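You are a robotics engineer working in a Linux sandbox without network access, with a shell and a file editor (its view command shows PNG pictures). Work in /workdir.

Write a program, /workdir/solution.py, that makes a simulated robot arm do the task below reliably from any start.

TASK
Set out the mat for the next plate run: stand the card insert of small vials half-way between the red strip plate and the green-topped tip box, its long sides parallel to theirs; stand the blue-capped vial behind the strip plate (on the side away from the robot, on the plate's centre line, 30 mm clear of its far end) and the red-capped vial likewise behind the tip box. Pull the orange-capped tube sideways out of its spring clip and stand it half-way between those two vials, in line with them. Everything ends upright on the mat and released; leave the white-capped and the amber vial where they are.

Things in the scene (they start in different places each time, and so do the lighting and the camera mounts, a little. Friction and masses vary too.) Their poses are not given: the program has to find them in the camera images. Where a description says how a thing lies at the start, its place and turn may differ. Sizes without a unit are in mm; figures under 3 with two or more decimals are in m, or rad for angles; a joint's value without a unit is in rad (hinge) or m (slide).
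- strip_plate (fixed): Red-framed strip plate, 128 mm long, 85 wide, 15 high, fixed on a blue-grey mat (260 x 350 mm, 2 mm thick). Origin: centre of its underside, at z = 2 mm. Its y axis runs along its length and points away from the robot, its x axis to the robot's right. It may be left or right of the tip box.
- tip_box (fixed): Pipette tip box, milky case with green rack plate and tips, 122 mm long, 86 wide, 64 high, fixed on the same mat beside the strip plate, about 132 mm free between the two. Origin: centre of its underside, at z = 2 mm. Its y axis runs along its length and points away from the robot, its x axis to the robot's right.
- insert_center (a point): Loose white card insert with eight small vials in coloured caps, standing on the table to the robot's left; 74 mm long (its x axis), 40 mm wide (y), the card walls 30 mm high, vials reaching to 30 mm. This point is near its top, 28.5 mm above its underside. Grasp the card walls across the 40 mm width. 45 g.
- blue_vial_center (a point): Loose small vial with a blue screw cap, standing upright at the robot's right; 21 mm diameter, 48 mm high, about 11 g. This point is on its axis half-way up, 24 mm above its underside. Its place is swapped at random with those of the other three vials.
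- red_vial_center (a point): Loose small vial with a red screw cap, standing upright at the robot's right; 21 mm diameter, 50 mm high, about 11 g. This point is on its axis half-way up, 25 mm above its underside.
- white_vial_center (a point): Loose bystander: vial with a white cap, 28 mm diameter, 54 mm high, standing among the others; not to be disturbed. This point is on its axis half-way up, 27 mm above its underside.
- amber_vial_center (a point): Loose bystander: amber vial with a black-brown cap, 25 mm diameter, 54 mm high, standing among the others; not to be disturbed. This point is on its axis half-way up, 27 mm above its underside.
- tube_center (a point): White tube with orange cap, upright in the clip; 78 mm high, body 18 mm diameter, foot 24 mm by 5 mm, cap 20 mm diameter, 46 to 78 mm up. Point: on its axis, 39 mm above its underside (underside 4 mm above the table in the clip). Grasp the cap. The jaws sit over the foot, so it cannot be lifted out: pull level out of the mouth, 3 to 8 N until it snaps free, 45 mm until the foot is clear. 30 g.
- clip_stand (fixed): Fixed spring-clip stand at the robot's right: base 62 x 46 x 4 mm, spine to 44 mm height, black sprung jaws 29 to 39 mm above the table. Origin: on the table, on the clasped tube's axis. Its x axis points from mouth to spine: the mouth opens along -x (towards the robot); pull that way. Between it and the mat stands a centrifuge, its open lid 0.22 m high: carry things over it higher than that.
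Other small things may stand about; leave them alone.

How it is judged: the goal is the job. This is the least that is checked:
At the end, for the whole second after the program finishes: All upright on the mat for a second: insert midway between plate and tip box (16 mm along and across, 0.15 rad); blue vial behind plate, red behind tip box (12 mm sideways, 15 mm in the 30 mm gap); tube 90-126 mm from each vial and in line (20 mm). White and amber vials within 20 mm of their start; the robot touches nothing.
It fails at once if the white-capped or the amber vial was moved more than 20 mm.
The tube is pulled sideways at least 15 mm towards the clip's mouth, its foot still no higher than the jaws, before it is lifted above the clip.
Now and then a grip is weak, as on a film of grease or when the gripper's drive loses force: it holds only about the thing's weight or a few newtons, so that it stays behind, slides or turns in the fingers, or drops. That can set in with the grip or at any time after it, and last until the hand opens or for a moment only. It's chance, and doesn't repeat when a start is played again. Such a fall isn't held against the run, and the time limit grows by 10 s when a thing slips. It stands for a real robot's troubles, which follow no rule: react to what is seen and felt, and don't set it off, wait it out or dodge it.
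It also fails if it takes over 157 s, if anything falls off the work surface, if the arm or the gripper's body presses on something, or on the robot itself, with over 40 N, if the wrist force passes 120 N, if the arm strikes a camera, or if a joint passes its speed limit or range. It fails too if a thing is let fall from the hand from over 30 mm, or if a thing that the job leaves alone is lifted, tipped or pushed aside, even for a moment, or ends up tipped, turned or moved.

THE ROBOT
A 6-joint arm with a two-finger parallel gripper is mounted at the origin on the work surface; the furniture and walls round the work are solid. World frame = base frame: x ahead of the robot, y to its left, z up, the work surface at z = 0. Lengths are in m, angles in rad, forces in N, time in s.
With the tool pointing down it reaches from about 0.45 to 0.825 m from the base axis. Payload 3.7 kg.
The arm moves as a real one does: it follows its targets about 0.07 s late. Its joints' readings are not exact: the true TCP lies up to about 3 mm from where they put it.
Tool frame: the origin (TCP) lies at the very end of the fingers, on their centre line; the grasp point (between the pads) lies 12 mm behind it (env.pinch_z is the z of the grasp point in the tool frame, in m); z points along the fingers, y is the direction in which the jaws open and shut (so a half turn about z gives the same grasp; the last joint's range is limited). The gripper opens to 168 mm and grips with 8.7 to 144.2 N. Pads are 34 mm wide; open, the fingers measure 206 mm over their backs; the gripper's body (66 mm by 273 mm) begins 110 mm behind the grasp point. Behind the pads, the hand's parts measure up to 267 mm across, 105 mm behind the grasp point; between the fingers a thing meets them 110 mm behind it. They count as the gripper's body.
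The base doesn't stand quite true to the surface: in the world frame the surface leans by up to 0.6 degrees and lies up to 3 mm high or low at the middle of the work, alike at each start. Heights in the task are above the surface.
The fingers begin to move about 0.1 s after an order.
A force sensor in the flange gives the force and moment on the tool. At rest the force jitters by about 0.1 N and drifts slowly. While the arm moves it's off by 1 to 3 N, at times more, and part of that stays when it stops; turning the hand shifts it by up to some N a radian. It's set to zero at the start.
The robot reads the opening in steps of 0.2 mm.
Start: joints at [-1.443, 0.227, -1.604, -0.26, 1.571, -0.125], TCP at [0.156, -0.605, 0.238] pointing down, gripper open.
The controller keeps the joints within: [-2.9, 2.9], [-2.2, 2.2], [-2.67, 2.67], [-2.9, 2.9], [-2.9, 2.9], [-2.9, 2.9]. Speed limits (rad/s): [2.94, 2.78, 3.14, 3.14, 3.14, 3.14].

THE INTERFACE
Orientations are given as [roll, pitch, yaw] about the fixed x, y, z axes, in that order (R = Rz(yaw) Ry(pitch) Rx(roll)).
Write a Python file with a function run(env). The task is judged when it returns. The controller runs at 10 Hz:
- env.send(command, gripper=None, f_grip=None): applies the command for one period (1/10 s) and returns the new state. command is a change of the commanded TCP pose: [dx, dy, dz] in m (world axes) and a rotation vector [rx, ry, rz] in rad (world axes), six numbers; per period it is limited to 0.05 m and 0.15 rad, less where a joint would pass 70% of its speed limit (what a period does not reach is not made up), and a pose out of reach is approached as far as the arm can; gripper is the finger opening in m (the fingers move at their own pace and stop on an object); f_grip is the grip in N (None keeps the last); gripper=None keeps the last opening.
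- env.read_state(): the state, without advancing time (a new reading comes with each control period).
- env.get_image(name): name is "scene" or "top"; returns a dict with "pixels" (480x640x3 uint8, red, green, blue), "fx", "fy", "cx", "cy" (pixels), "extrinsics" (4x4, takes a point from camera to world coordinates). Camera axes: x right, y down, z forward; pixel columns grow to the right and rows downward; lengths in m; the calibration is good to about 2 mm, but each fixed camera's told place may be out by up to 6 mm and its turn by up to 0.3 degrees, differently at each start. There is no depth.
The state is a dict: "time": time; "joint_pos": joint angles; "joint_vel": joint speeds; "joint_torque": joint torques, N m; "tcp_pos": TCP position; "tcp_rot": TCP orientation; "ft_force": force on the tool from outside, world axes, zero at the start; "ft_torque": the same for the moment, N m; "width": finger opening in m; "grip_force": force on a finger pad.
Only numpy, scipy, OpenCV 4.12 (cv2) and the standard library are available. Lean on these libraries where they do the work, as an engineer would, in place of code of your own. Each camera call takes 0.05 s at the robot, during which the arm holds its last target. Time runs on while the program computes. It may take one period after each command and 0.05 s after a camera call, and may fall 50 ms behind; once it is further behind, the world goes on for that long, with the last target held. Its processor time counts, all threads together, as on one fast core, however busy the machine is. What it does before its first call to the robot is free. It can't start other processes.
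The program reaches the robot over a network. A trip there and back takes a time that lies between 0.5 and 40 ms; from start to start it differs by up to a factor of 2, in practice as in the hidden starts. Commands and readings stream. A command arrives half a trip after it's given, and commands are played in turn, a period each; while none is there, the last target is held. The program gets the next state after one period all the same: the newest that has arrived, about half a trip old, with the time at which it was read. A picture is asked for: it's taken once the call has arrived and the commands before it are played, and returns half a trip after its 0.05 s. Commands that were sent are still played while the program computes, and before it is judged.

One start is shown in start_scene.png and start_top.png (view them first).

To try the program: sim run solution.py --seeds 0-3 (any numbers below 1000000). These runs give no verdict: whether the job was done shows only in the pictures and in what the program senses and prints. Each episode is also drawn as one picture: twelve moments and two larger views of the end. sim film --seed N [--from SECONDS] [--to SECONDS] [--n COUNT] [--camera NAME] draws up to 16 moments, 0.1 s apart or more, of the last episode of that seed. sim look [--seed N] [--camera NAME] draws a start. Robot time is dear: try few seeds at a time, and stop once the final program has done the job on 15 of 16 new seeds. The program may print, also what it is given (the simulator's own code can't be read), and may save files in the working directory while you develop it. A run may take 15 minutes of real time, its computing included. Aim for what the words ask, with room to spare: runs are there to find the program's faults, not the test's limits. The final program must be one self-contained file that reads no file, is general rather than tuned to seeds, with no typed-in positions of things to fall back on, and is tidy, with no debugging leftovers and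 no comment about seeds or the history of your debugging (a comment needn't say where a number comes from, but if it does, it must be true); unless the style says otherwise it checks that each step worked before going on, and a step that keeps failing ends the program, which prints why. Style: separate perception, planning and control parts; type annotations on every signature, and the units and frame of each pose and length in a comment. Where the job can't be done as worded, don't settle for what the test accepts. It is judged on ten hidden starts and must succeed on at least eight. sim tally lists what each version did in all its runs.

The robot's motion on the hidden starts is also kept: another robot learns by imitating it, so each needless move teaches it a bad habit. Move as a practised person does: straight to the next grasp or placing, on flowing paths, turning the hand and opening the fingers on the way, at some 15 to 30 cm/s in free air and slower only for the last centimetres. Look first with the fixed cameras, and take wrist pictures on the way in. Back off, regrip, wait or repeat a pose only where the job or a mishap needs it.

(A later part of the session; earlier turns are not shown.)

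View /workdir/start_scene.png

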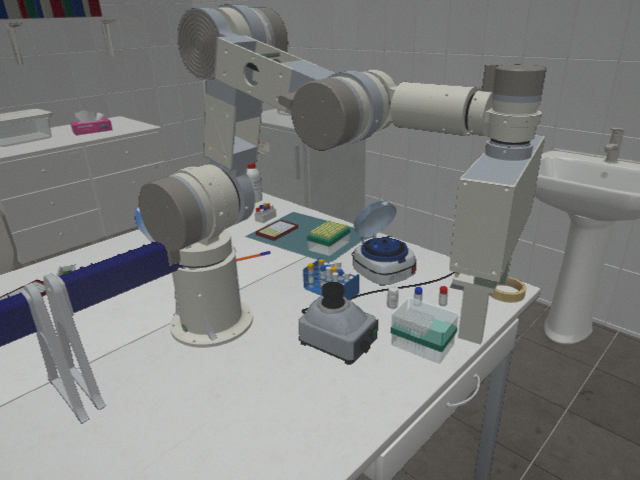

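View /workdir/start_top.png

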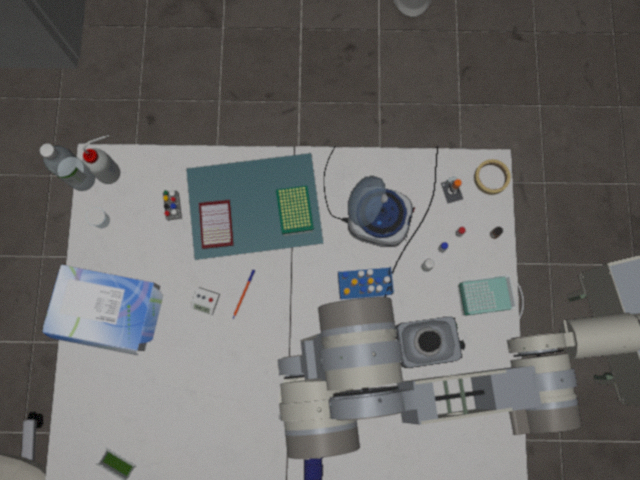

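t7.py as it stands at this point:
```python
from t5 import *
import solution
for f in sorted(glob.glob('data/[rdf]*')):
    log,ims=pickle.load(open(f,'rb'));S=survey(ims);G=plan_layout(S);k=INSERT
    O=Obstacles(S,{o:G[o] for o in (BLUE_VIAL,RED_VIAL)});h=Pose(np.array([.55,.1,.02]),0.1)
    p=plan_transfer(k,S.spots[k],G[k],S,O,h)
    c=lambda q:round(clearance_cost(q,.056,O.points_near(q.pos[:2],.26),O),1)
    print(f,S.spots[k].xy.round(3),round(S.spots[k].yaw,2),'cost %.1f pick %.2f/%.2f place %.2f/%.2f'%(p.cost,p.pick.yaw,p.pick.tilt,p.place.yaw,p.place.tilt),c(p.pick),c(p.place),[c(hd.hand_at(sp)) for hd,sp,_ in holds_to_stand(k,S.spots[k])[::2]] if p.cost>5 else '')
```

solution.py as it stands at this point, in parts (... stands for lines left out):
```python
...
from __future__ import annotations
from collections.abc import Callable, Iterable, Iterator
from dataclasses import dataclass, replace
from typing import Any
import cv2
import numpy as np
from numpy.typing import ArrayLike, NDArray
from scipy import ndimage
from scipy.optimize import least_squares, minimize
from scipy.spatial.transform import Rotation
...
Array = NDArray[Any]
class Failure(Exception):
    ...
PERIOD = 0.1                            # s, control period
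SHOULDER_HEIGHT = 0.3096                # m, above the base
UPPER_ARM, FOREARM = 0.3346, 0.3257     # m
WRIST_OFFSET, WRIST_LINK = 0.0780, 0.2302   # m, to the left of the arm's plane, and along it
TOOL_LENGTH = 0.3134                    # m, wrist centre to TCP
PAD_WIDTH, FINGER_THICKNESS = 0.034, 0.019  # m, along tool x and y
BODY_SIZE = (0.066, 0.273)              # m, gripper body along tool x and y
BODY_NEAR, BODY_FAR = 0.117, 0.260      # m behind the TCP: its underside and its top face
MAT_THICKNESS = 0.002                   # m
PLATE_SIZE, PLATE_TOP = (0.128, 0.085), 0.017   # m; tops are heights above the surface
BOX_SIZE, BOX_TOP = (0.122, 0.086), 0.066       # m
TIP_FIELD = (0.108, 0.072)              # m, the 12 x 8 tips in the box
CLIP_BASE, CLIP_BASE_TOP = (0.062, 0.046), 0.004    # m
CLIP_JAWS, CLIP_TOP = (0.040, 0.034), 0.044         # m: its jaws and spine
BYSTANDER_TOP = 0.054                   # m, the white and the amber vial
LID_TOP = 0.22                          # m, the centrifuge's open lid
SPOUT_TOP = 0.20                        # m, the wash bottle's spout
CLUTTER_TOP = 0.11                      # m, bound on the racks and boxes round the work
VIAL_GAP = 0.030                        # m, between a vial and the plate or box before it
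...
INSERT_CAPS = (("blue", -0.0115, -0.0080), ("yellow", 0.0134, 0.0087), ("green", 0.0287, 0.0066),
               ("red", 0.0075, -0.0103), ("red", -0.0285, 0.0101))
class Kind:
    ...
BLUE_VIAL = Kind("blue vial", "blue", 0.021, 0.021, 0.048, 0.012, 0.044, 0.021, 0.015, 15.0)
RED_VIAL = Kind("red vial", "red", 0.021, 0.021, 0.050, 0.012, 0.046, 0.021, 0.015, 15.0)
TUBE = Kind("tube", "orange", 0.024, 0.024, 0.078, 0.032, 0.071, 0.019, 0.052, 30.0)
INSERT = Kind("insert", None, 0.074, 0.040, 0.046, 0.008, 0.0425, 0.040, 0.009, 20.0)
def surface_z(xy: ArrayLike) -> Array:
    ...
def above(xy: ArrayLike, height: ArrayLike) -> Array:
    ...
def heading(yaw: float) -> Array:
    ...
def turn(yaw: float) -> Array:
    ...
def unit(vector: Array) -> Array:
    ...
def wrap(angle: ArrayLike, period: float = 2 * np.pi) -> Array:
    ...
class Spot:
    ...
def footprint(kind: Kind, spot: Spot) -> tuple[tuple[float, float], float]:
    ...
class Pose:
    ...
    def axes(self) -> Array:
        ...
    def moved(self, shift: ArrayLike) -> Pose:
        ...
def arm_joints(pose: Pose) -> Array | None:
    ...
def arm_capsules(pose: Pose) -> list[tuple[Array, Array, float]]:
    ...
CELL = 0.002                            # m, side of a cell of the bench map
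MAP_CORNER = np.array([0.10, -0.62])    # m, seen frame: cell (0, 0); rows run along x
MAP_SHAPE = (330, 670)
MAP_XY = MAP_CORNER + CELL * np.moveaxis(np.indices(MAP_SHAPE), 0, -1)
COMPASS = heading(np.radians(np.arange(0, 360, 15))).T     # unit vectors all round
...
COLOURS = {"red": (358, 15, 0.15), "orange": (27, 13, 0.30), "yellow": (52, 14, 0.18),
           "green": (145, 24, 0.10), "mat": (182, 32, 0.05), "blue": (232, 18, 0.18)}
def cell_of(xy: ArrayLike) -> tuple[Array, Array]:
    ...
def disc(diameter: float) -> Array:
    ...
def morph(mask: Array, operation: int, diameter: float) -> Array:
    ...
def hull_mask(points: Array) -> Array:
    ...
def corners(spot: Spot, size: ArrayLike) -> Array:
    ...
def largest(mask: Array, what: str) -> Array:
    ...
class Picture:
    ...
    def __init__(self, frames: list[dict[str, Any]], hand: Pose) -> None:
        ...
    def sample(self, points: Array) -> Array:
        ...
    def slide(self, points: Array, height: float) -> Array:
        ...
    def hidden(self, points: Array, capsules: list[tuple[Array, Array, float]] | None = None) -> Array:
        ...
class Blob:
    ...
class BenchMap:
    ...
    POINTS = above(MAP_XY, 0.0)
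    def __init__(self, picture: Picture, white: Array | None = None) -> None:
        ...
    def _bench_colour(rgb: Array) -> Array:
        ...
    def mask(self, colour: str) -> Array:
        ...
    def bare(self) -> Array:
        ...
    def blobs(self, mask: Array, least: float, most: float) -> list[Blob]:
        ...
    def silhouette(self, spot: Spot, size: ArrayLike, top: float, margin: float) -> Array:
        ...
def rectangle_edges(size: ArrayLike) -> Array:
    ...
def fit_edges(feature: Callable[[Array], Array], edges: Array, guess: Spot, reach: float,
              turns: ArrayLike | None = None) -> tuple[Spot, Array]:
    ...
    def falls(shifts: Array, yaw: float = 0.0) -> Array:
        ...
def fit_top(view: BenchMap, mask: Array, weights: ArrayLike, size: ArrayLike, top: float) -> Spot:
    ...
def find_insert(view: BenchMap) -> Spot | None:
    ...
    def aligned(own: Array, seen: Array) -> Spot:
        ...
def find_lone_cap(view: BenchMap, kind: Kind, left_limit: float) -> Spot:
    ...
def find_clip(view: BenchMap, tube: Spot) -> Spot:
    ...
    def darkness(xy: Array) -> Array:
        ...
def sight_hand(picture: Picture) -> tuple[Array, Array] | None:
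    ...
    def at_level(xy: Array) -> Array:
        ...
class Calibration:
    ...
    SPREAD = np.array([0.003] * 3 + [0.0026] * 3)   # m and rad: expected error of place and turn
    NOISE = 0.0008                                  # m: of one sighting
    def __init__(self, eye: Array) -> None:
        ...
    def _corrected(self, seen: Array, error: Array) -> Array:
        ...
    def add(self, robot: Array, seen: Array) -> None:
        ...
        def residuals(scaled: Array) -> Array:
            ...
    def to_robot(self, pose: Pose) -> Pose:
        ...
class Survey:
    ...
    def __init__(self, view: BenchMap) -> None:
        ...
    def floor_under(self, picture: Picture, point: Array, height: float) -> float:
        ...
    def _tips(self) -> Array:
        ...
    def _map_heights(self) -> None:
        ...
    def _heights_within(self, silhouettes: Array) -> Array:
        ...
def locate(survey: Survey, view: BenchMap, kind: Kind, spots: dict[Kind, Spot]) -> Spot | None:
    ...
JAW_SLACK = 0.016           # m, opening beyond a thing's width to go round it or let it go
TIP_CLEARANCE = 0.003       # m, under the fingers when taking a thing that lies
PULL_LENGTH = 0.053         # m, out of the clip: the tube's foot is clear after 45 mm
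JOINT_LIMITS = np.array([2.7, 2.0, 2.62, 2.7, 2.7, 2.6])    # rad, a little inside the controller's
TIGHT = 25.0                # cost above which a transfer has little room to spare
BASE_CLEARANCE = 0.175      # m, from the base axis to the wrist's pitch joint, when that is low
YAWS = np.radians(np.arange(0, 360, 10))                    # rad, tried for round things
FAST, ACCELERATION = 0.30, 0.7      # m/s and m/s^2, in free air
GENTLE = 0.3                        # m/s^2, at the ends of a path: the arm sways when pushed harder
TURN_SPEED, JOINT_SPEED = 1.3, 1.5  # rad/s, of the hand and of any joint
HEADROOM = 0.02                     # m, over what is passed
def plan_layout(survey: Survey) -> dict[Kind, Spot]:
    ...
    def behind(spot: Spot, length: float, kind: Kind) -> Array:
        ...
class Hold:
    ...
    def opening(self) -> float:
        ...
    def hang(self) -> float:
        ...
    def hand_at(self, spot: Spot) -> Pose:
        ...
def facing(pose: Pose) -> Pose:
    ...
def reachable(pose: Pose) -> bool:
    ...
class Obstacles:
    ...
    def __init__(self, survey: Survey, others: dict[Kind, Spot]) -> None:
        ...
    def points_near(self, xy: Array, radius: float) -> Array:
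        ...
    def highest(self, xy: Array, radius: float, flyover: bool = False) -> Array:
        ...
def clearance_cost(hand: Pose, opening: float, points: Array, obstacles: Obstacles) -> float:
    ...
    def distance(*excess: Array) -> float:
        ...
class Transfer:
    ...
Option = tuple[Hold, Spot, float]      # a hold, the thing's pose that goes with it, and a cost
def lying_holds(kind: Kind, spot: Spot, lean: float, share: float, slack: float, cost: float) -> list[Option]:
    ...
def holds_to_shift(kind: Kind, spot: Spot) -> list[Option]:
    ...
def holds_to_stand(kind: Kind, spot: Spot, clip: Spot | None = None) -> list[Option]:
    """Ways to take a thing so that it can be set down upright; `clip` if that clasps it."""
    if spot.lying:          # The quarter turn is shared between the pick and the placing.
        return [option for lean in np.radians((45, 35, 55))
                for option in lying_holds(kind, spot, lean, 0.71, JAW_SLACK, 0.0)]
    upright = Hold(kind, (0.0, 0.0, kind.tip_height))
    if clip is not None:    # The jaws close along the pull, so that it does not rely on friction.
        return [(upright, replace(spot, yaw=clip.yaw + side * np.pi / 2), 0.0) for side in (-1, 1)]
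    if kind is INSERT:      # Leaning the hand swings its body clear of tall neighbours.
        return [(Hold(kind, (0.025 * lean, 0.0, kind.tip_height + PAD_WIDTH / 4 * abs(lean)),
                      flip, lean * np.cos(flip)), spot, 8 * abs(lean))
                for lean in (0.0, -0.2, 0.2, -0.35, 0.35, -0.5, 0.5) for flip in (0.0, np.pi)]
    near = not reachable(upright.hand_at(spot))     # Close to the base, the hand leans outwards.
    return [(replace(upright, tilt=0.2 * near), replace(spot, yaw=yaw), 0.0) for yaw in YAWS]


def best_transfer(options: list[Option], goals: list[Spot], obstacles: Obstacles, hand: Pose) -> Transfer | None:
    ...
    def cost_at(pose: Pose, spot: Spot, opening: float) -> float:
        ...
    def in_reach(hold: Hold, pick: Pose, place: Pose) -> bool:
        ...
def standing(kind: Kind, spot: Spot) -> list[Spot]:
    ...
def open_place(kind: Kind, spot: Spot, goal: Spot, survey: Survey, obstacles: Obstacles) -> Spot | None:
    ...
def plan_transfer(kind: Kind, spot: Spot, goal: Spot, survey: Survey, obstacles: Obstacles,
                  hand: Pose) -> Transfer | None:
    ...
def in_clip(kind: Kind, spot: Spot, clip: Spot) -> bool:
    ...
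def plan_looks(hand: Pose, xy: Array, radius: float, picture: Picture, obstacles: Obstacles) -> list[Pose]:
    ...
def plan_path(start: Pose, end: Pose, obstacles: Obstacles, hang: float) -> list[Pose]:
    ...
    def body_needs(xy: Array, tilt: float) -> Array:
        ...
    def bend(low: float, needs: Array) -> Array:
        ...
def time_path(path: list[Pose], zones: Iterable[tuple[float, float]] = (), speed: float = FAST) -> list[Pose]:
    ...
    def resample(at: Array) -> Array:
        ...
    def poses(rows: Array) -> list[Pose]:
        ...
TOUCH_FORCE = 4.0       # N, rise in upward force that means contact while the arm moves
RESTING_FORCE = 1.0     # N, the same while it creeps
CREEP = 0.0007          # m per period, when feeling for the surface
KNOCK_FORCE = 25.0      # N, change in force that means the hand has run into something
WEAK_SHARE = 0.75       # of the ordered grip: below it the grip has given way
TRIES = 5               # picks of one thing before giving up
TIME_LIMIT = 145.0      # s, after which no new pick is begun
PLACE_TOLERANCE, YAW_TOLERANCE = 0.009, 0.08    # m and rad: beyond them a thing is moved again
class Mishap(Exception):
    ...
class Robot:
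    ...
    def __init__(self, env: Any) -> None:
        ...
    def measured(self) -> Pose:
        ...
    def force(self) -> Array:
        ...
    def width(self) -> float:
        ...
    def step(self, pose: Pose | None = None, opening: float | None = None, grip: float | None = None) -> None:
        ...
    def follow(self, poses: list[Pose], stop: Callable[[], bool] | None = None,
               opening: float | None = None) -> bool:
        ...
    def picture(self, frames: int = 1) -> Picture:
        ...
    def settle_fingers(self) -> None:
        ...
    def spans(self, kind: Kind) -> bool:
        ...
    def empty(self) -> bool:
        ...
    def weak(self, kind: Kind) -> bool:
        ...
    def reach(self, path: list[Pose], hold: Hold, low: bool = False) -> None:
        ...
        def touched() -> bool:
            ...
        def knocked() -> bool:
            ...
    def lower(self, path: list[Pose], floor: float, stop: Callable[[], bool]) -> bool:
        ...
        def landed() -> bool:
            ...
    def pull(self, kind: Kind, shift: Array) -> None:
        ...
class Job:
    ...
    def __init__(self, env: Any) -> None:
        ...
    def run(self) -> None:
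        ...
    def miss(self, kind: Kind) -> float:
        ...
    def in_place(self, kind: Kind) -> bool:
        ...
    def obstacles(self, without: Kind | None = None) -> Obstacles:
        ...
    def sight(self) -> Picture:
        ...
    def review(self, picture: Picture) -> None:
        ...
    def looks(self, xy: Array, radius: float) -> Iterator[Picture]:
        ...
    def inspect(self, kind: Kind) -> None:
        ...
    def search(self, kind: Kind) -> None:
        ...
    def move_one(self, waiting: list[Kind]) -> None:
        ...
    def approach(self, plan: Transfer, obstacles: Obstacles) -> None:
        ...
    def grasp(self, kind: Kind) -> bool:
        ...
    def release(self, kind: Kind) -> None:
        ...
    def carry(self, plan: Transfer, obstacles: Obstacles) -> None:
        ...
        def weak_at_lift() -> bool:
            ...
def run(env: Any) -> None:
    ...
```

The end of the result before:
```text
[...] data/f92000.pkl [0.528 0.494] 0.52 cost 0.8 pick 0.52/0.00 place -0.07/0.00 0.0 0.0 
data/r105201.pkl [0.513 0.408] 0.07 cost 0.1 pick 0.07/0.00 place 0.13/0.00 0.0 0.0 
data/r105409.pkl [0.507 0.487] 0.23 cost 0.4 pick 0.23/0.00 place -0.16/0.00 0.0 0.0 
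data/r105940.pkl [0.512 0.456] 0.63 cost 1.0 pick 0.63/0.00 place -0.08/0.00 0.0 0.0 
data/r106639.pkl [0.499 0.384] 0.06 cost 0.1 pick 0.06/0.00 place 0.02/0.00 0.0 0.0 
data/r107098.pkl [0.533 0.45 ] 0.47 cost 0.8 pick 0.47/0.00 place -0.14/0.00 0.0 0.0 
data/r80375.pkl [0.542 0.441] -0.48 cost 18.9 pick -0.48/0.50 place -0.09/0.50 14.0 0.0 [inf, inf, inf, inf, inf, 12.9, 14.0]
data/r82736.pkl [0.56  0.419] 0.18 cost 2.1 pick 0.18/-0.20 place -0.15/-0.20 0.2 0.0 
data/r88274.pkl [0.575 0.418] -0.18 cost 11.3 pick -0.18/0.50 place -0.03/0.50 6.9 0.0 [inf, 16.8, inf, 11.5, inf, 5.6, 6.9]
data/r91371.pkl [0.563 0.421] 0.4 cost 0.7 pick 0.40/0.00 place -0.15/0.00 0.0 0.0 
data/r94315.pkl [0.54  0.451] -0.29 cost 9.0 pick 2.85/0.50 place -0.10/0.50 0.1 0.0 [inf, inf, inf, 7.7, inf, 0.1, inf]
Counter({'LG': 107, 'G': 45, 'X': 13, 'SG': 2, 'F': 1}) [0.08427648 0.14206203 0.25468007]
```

```bash
cd /workdir; sed -i 's/(0.0, -0.2, 0.2, -0.35, 0.35, -0.5, 0.5)/(0.0, -0.2, 0.2, -0.35, 0.35, -0.5, 0.5, -0.65, 0.65)/' solution.py; python3 t7.py | grep '\] *$'| awk '$6>5 || $7>5' ; python3 -m pyflakes solution.py; awk 'length>115{print FNR": "length}' solution.py; sed -n '1,135p' solution.py
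```

```bash
cd /workdir; sed -n '385,560p' solution.py
```

```text
data/d94315.pkl [0.54  0.451] -0.29 cost 9.0 pick 2.85/0.50 place -0.10/0.50 0.1 0.0 [inf, inf, inf, 7.7, inf, 0.1, inf, 0.0, 16.4]
data/f105022.pkl [0.497 0.455] -0.36 cost 6.9 pick -0.36/-0.20 place -0.01/-0.20 4.6 0.0 [inf, 4.6, inf, 0.0, inf, 0.0, inf, 0.0, inf]
data/f83994.pkl [0.589 0.414] 0.06 cost 7.9 pick 0.06/-0.20 place 0.04/-0.20 6.2 0.0 [10.2, 6.2, inf, 1.6, inf, 0.0, inf, inf, inf]
data/f89760.pkl [0.561 0.414] -0.25 cost 6.7 pick -0.25/0.50 place -0.13/0.50 2.3 0.0 [13.0, 13.0, 12.2, 8.1, 8.1, 1.5, 2.3, inf, inf]
data/r80375.pkl [0.542 0.441] -0.48 cost 8.3 pick -0.48/0.65 place -0.09/0.65 2.3 0.0 [inf, inf, inf, inf, inf, 12.9, 14.0, 2.6, 2.3]
data/r88274.pkl [0.575 0.418] -0.18 cost 11.3 pick -0.18/0.50 place -0.03/0.50 6.9 0.0 [inf, 16.8, inf, 11.5, inf, 5.6, 6.9, inf, inf]
data/r94315.pkl [0.54  0.451] -0.29 cost 9.0 pick 2.85/0.50 place -0.10/0.50 0.1 0.0 [inf, inf, inf, 7.7, inf, 0.1, inf, 0.0, 16.4]
807: 117
1261: 117
1284: 118
"""Set out the mat: two vials, the card insert and the clipped tube.

Units are m, rad, N and s.  Two frames are used, both with the axes of the robot's base:
  * seen frame:  where the top camera puts things, going by its told mount;
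  * robot frame: where the arm's own readings put them.
Things are found and grasps are planned in the seen frame.  The top face of the gripper
serves as a calibration target that ties the seen frame to the robot frame.
"""
from __future__ import annotations

from collections.abc import Callable, Iterable, Iterator
from dataclasses import dataclass, replace
from typing import Any

import cv2
import numpy as np
from numpy.typing import ArrayLike, NDArray
from scipy import ndimage
from scipy.optimize import least_squares, minimize
from scipy.spatial.transform import Rotation

cv2.setNumThreads(1)

Array = NDArray[Any]


class Failure(Exception):
    """The job cannot go on; the message says why."""


# ======================================================================================
# What is known beforehand: the robot and the shapes of the things
# ======================================================================================

PERIOD = 0.1                            # s, control period
SHOULDER_HEIGHT = 0.3096                # m, above the base
UPPER_ARM, FOREARM = 0.3346, 0.3257     # m
WRIST_OFFSET, WRIST_LINK = 0.0780, 0.2302   # m, to the left of the arm's plane, and along it
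TOOL_LENGTH = 0.3134                    # m, wrist centre to TCP
PAD_WIDTH, FINGER_THICKNESS = 0.034, 0.019  # m, along tool x and y
BODY_SIZE = (0.066, 0.273)              # m, gripper body along tool x and y
BODY_NEAR, BODY_FAR = 0.117, 0.260      # m behind the TCP: its underside and its top face

MAT_THICKNESS = 0.002                   # m
PLATE_SIZE, PLATE_TOP = (0.128, 0.085), 0.017   # m; tops are heights above the surface
BOX_SIZE, BOX_TOP = (0.122, 0.086), 0.066       # m
TIP_FIELD = (0.108, 0.072)              # m, the 12 x 8 tips in the box
CLIP_BASE, CLIP_BASE_TOP = (0.062, 0.046), 0.004    # m
CLIP_JAWS, CLIP_TOP = (0.040, 0.034), 0.044         # m: its jaws and spine
BYSTANDER_TOP = 0.054                   # m, the white and the amber vial
LID_TOP = 0.22                          # m, the centrifuge's open lid
SPOUT_TOP = 0.20                        # m, the wash bottle's spout
CLUTTER_TOP = 0.11                      # m, bound on the racks and boxes round the work
VIAL_GAP = 0.030                        # m, between a vial and the plate or box before it

# Coloured caps of the insert: colour, then x and y in m in the insert's own frame.
INSERT_CAPS = (("blue", -0.0115, -0.0080), ("yellow", 0.0134, 0.0087), ("green", 0.0287, 0.0066),
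               ("red", 0.0075, -0.0103), ("red", -0.0285, 0.0101))


@dataclass(frozen=True)
class Kind:
    """A thing to be moved.  Lengths in m; heights are above its underside."""
    name: str
    colour: str | None      # of its cap; None for the insert
    length: float           # of its footprint
    width: float            # of its footprint
    height: float
    cap_length: float
    cap_height: float       # where the coloured patch seen from above is centred
    grip_width: float
    tip_height: float       # of the finger tips when it is grasped upright
    grip_force: float       # N


BLUE_VIAL = Kind("blue vial", "blue", 0.021, 0.021, 0.048, 0.012, 0.044, 0.021, 0.015, 15.0)
RED_VIAL = Kind("red vial", "red", 0.021, 0.021, 0.050, 0.012, 0.046, 0.021, 0.015, 15.0)
TUBE = Kind("tube", "orange", 0.024, 0.024, 0.078, 0.032, 0.071, 0.019, 0.052, 30.0)
INSERT = Kind("insert", None, 0.074, 0.040, 0.046, 0.008, 0.0425, 0.040, 0.009, 20.0)


def surface_z(xy: ArrayLike) -> Array:
    """Height (m, robot frame) of the bench at xy (m): a plane, measured by touching it."""
    xy = np.asarray(xy)
    return -0.0008 + 0.004 * xy[..., 0] - 0.0054 * xy[..., 1]


def above(xy: ArrayLike, height: ArrayLike) -> Array:
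    """The points (m) that lie `height` (m) above the bench at xy (m)."""
    xy = np.asarray(xy, float)[..., :2]
    return np.concatenate([xy, (surface_z(xy) + height)[..., None]], axis=-1)


def heading(yaw: float) -> Array:
    """Horizontal unit vector at `yaw` (rad) from the x axis."""
    return np.array([np.cos(yaw), np.sin(yaw)])


def turn(yaw: float) -> Array:
    """2 x 2 matrix that turns by `yaw` (rad)."""
    return np.column_stack([heading(yaw), heading(yaw + np.pi / 2)])


def unit(vector: Array) -> Array:
    """`vector` scaled to length one."""
    return vector / np.linalg.norm(vector)


def wrap(angle: ArrayLike, period: float = 2 * np.pi) -> Array:
    """`angle` (rad) brought into the interval of length `period` round zero."""
    return (np.asarray(angle) + period / 2) % period - period / 2


@dataclass(frozen=True)
class Spot:
    """Where a thing is, or is to go."""
    xy: Array               # m, seen frame: its centre
    yaw: float = 0.0        # rad: its long axis; foot to cap for a vial or tube that lies
    floor: float = 0.0      # m above the bench: what it rests on
    lying: bool = False


def footprint(kind: Kind, spot: Spot) -> tuple[tuple[float, float], float]:
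    """Size and top height (m) of the box that holds a thing as it rests at `spot`."""
    if spot.lying:
        return (kind.height, kind.width), spot.floor + kind.width
    return (kind.length, kind.width), spot.floor + kind.height


@dataclass(frozen=True)
class Pose:
    """A pose of the hand; with no tilt it points straight down."""
    pos: Array              # m: the TCP, in the frame that its user names
    yaw: float              # rad: heading of tool x; the jaws close at right angles to it
    tilt: float = 0.0       # rad about the jaws' axis; positive leans the body towards `yaw`
```

```text

    `weights` mixes red, green and blue into the feature that sets it off from its surround.
    """
    points = view.picture.slide(BenchMap.POINTS[mask], top)
    centre, _, degrees = cv2.minAreaRect(points.astype(np.float32))
    guess = Spot(np.array(centre), float(wrap(np.radians(degrees), np.pi / 2)))
    return fit_edges(lambda xy: view.picture.sample(above(xy, top)) @ weights,
                     rectangle_edges(size), guess, 0.004, (0.0,))[0]


def find_insert(view: BenchMap) -> Spot | None:
    """The upright insert, found by the pattern of its coloured caps."""
    caps = {colour: np.array([view.picture.slide(blob.point, INSERT.cap_height)
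                              for blob in view.blobs(view.mask(colour), 25e-6, 380e-6)]).reshape(-1, 2)
            for colour in ("blue", "yellow", "green", "red")}
    if not all(len(caps[colour]) for colour in ("blue", "yellow", "red")):
        return None
    model = np.array([cap[1:] for cap in INSERT_CAPS])

    def aligned(own: Array, seen: Array) -> Spot:
        cross = (own - own.mean(axis=0)).T @ (seen - seen.mean(axis=0))
        yaw = np.arctan2(cross[0, 1] - cross[1, 0], np.trace(cross))
        return Spot(seen.mean(axis=0) - turn(yaw) @ own.mean(axis=0), yaw)

    best, most = None, 3
    for blue in caps["blue"]:
        spans = np.linalg.norm(caps["yellow"] - blue, axis=1)
        for yellow in caps["yellow"][np.abs(spans - np.linalg.norm(model[1] - model[0])) < 0.004]:
            trial = aligned(model[:2], np.array([blue, yellow]))
            pairs = [(own, cap) for (colour, *_), own in zip(INSERT_CAPS, model) for cap in caps[colour]
                     if np.linalg.norm(trial.xy + turn(trial.yaw) @ own - cap) < 0.005]
            if len(pairs) > most:
                best, most = aligned(*np.swapaxes(pairs, 0, 1)), len(pairs)
    return best


def find_lone_cap(view: BenchMap, kind: Kind, left_limit: float) -> Spot:
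    """The upright vial or tube that stands by itself at y < `left_limit` (m, seen frame)."""
    bare = view.bare()
    scored = [(bare[cell_of(blob.point[:2] + 0.028 * COMPASS)].mean() * view.chroma[cell_of(blob.point)], blob)
              for blob in view.blobs(view.mask(kind.colour), 130e-6, 900e-6)
              if blob.point[1] < left_limit]
    if not scored:
        raise Failure(f"the top camera does not show the {kind.name}")
    blob = max(scored, key=lambda pair: pair[0])[1]
    floor = CLIP_BASE_TOP if kind is TUBE else 0.0
    return Spot(view.picture.slide(blob.point, floor + kind.cap_height), floor=floor)


def find_clip(view: BenchMap, tube: Spot) -> Spot:
    """The clip stand's origin and heading (mouth to spine), from its dark base."""
    def darkness(xy: Array) -> Array:
        return -view.picture.sample(above(xy, CLIP_BASE_TOP)).mean(axis=-1)

    base, _ = fit_edges(darkness, rectangle_edges(CLIP_BASE), tube, 0.004, np.arange(-0.7, 0.71, 0.07))
    return replace(tube, yaw=base.yaw)


def sight_hand(picture: Picture) -> tuple[Array, Array] | None:
    """Centre (m) of the gripper's top face in the robot frame and in the seen frame.

    The face is lighter than what borders it, and the side walls are darker than the bench.
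    None if the hand leans or its edges do not show well enough.
    """
    hand = picture.hand
    if abs(hand.tilt) > 0.02:
        return None
    face = Spot(hand.pos[:2], hand.yaw)
    level = hand.pos[2] + BODY_FAR

    def at_level(xy: Array) -> Array:
        return np.concatenate([xy, np.full_like(xy[..., :1], level)], axis=-1)

    # The face's outline, and the two upright edges that bound the body as the camera sees it.
    edges = list(rectangle_edges(BODY_SIZE))
    nadir = (picture.eye[:2] - face.xy) @ turn(face.yaw)
    tops = corners(Spot(np.zeros(2)), BODY_SIZE)
    for side in (-1, 1):
        sideways = [side * (nadir[0] * y - nadir[1] * x) / np.hypot(*(nadir - (x, y))) for x, y in tops]
        corner = tops[np.argmax(sideways)]
        inward = turn(-side * np.pi / 2) @ unit(nadir - corner)
        for depth in np.linspace(0.03, 0.11, 12):
            edges.append((corner + (nadir - corner) * depth / (picture.eye[2] - level + depth), inward))
    edges = np.array(edges)
    edges = edges[~picture.hidden(at_level(face.xy + edges[:, 0] @ turn(face.yaw).T), arm_capsules(hand)[:3])]
    if len(edges) < 20:
        return None
    seen, falls = fit_edges(lambda xy: picture.sample(at_level(xy)) @ np.full(3, 1 / 3, np.float32),
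                            edges, face, 0.016)
    firmness = np.linalg.eigvalsh((edges[:, 1].T * falls) @ edges[:, 1])[0]     # grey levels
    return (at_level(face.xy), at_level(seen.xy)) if firmness > 400 else None


class Calibration:
    """The error of the top camera's told mount, estimated from sightings of the hand."""
    SPREAD = np.array([0.003] * 3 + [0.0026] * 3)   # m and rad: expected error of place and turn
    NOISE = 0.0008                                  # m: of one sighting

    def __init__(self, eye: Array) -> None:
        self.eye = eye                              # m, seen frame
        self.error = np.zeros(6)
        self.sightings: list[tuple[Array, Array]] = []

    def _corrected(self, seen: Array, error: Array) -> Array:
        eye = self.eye + error[:3]
        rays = Rotation.from_rotvec(error[3:]).apply(seen - self.eye)
        return eye + rays * ((seen[..., 2] - eye[2]) / rays[..., 2])[..., None]

    def add(self, robot: Array, seen: Array) -> None:
        """Take in one point (m) known in both frames."""
        self.sightings.append((robot, seen))
        robots, seens = np.swapaxes(self.sightings, 0, 1)

        def residuals(scaled: Array) -> Array:
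            misses = self._corrected(seens, scaled * self.SPREAD) - robots
            return np.concatenate([misses[:, :2].ravel() / self.NOISE, scaled])

        self.error = least_squares(residuals, self.error / self.SPREAD,
                                   loss="soft_l1", f_scale=2.0, xtol=1e-3).x * self.SPREAD

    def to_robot(self, pose: Pose) -> Pose:
        """A pose in the seen frame, given in the robot frame."""
        return replace(pose, pos=self._corrected(pose.pos, self.error))


class Survey:
    """The bench as it is at the start: fixed things, loose things, and obstacle heights."""

    def __init__(self, view: BenchMap) -> None:
        self.view = view
        teal = largest(morph(view.mask("mat") & ~view.mask("green"), cv2.MORPH_OPEN, 0.014), "mat")
        self.mat = hull_mask(MAP_XY[teal])
        near_mat = morph(self.mat, cv2.MORPH_DILATE, 0.02)
        frame = largest(morph(view.mask("red") & near_mat, cv2.MORPH_CLOSE, 0.01), "strip plate")
        tips = largest(morph(self._tips() & near_mat, cv2.MORPH_CLOSE, 0.014), "tip box")
        self.plate = fit_top(view, frame, (0.3, -0.65, -0.65), PLATE_SIZE, PLATE_TOP)
        self.box = fit_top(view, tips, (1.0, 0.0, -1.0), TIP_FIELD, BOX_TOP)

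        right_edge = MAP_XY[self.mat][:, 1].min()
        self.spots = {kind: find_lone_cap(view, kind, right_edge - 0.15)
                      for kind in (BLUE_VIAL, RED_VIAL, TUBE)}
        insert = find_insert(view)
        if insert is None:
            raise Failure("the top camera does not show the insert")
        self.spots[INSERT] = insert
        self.clip = find_clip(view, self.spots[TUBE])

        self.loose = np.any([view.silhouette(spot, *footprint(kind, spot), 0.005)
                             for kind, spot in self.spots.items()], axis=0)
        self._map_heights()

    def floor_under(self, picture: Picture, point: Array, height: float) -> float:
        """What (m above the bench) a thing rests on, if its part at `height` is seen at `point`."""
        for spot, size, top in ((self.box, BOX_SIZE, BOX_TOP), (self.plate, PLATE_SIZE, PLATE_TOP),
                                (self.clip, CLIP_BASE, CLIP_BASE_TOP)):
            offset = (picture.slide(point, top + height) - spot.xy) @ turn(spot.yaw)
            if np.all(np.abs(offset) < np.asarray(size) / 2):
                return top
        return MAT_THICKNESS if self.mat[cell_of(picture.slide(point, height))] else 0.0

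    def _tips(self) -> Array:
        """The cells that show the yellowish tips on their green rack."""
        red, green, blue = cv2.split(self.view.rgb)
        return (red - blue > 0.08) & (green > red + 0.02)

    def _map_heights(self) -> None:
        """Bound the height (m) of what stands in each cell, leaving out the things to move."""
        view = self.view
        x, y = np.moveaxis(MAP_XY, -1, 0)
        surface = largest(morph(morph(view.bare(), cv2.MORPH_OPEN, 0.02), cv2.MORPH_CLOSE, 0.02), "bench")
        far_edge, (right_edge, left_edge) = np.percentile(x[surface], 98), np.percentile(y[surface], (1, 99))
        self.bench = (x < far_edge) & (y > right_edge) & (y < left_edge)
        without_cables = cv2.morphologyEx(view.grey, cv2.MORPH_CLOSE, disc(0.014))
        solid = (without_cables < 0.88) | morph(view.chroma > 0.07, cv2.MORPH_OPEN, 0.010)
        known = morph(self.mat, cv2.MORPH_DILATE, 0.012) | self.loose
        known |= view.silhouette(self.box, BOX_SIZE, BOX_TOP, 0.005)
```

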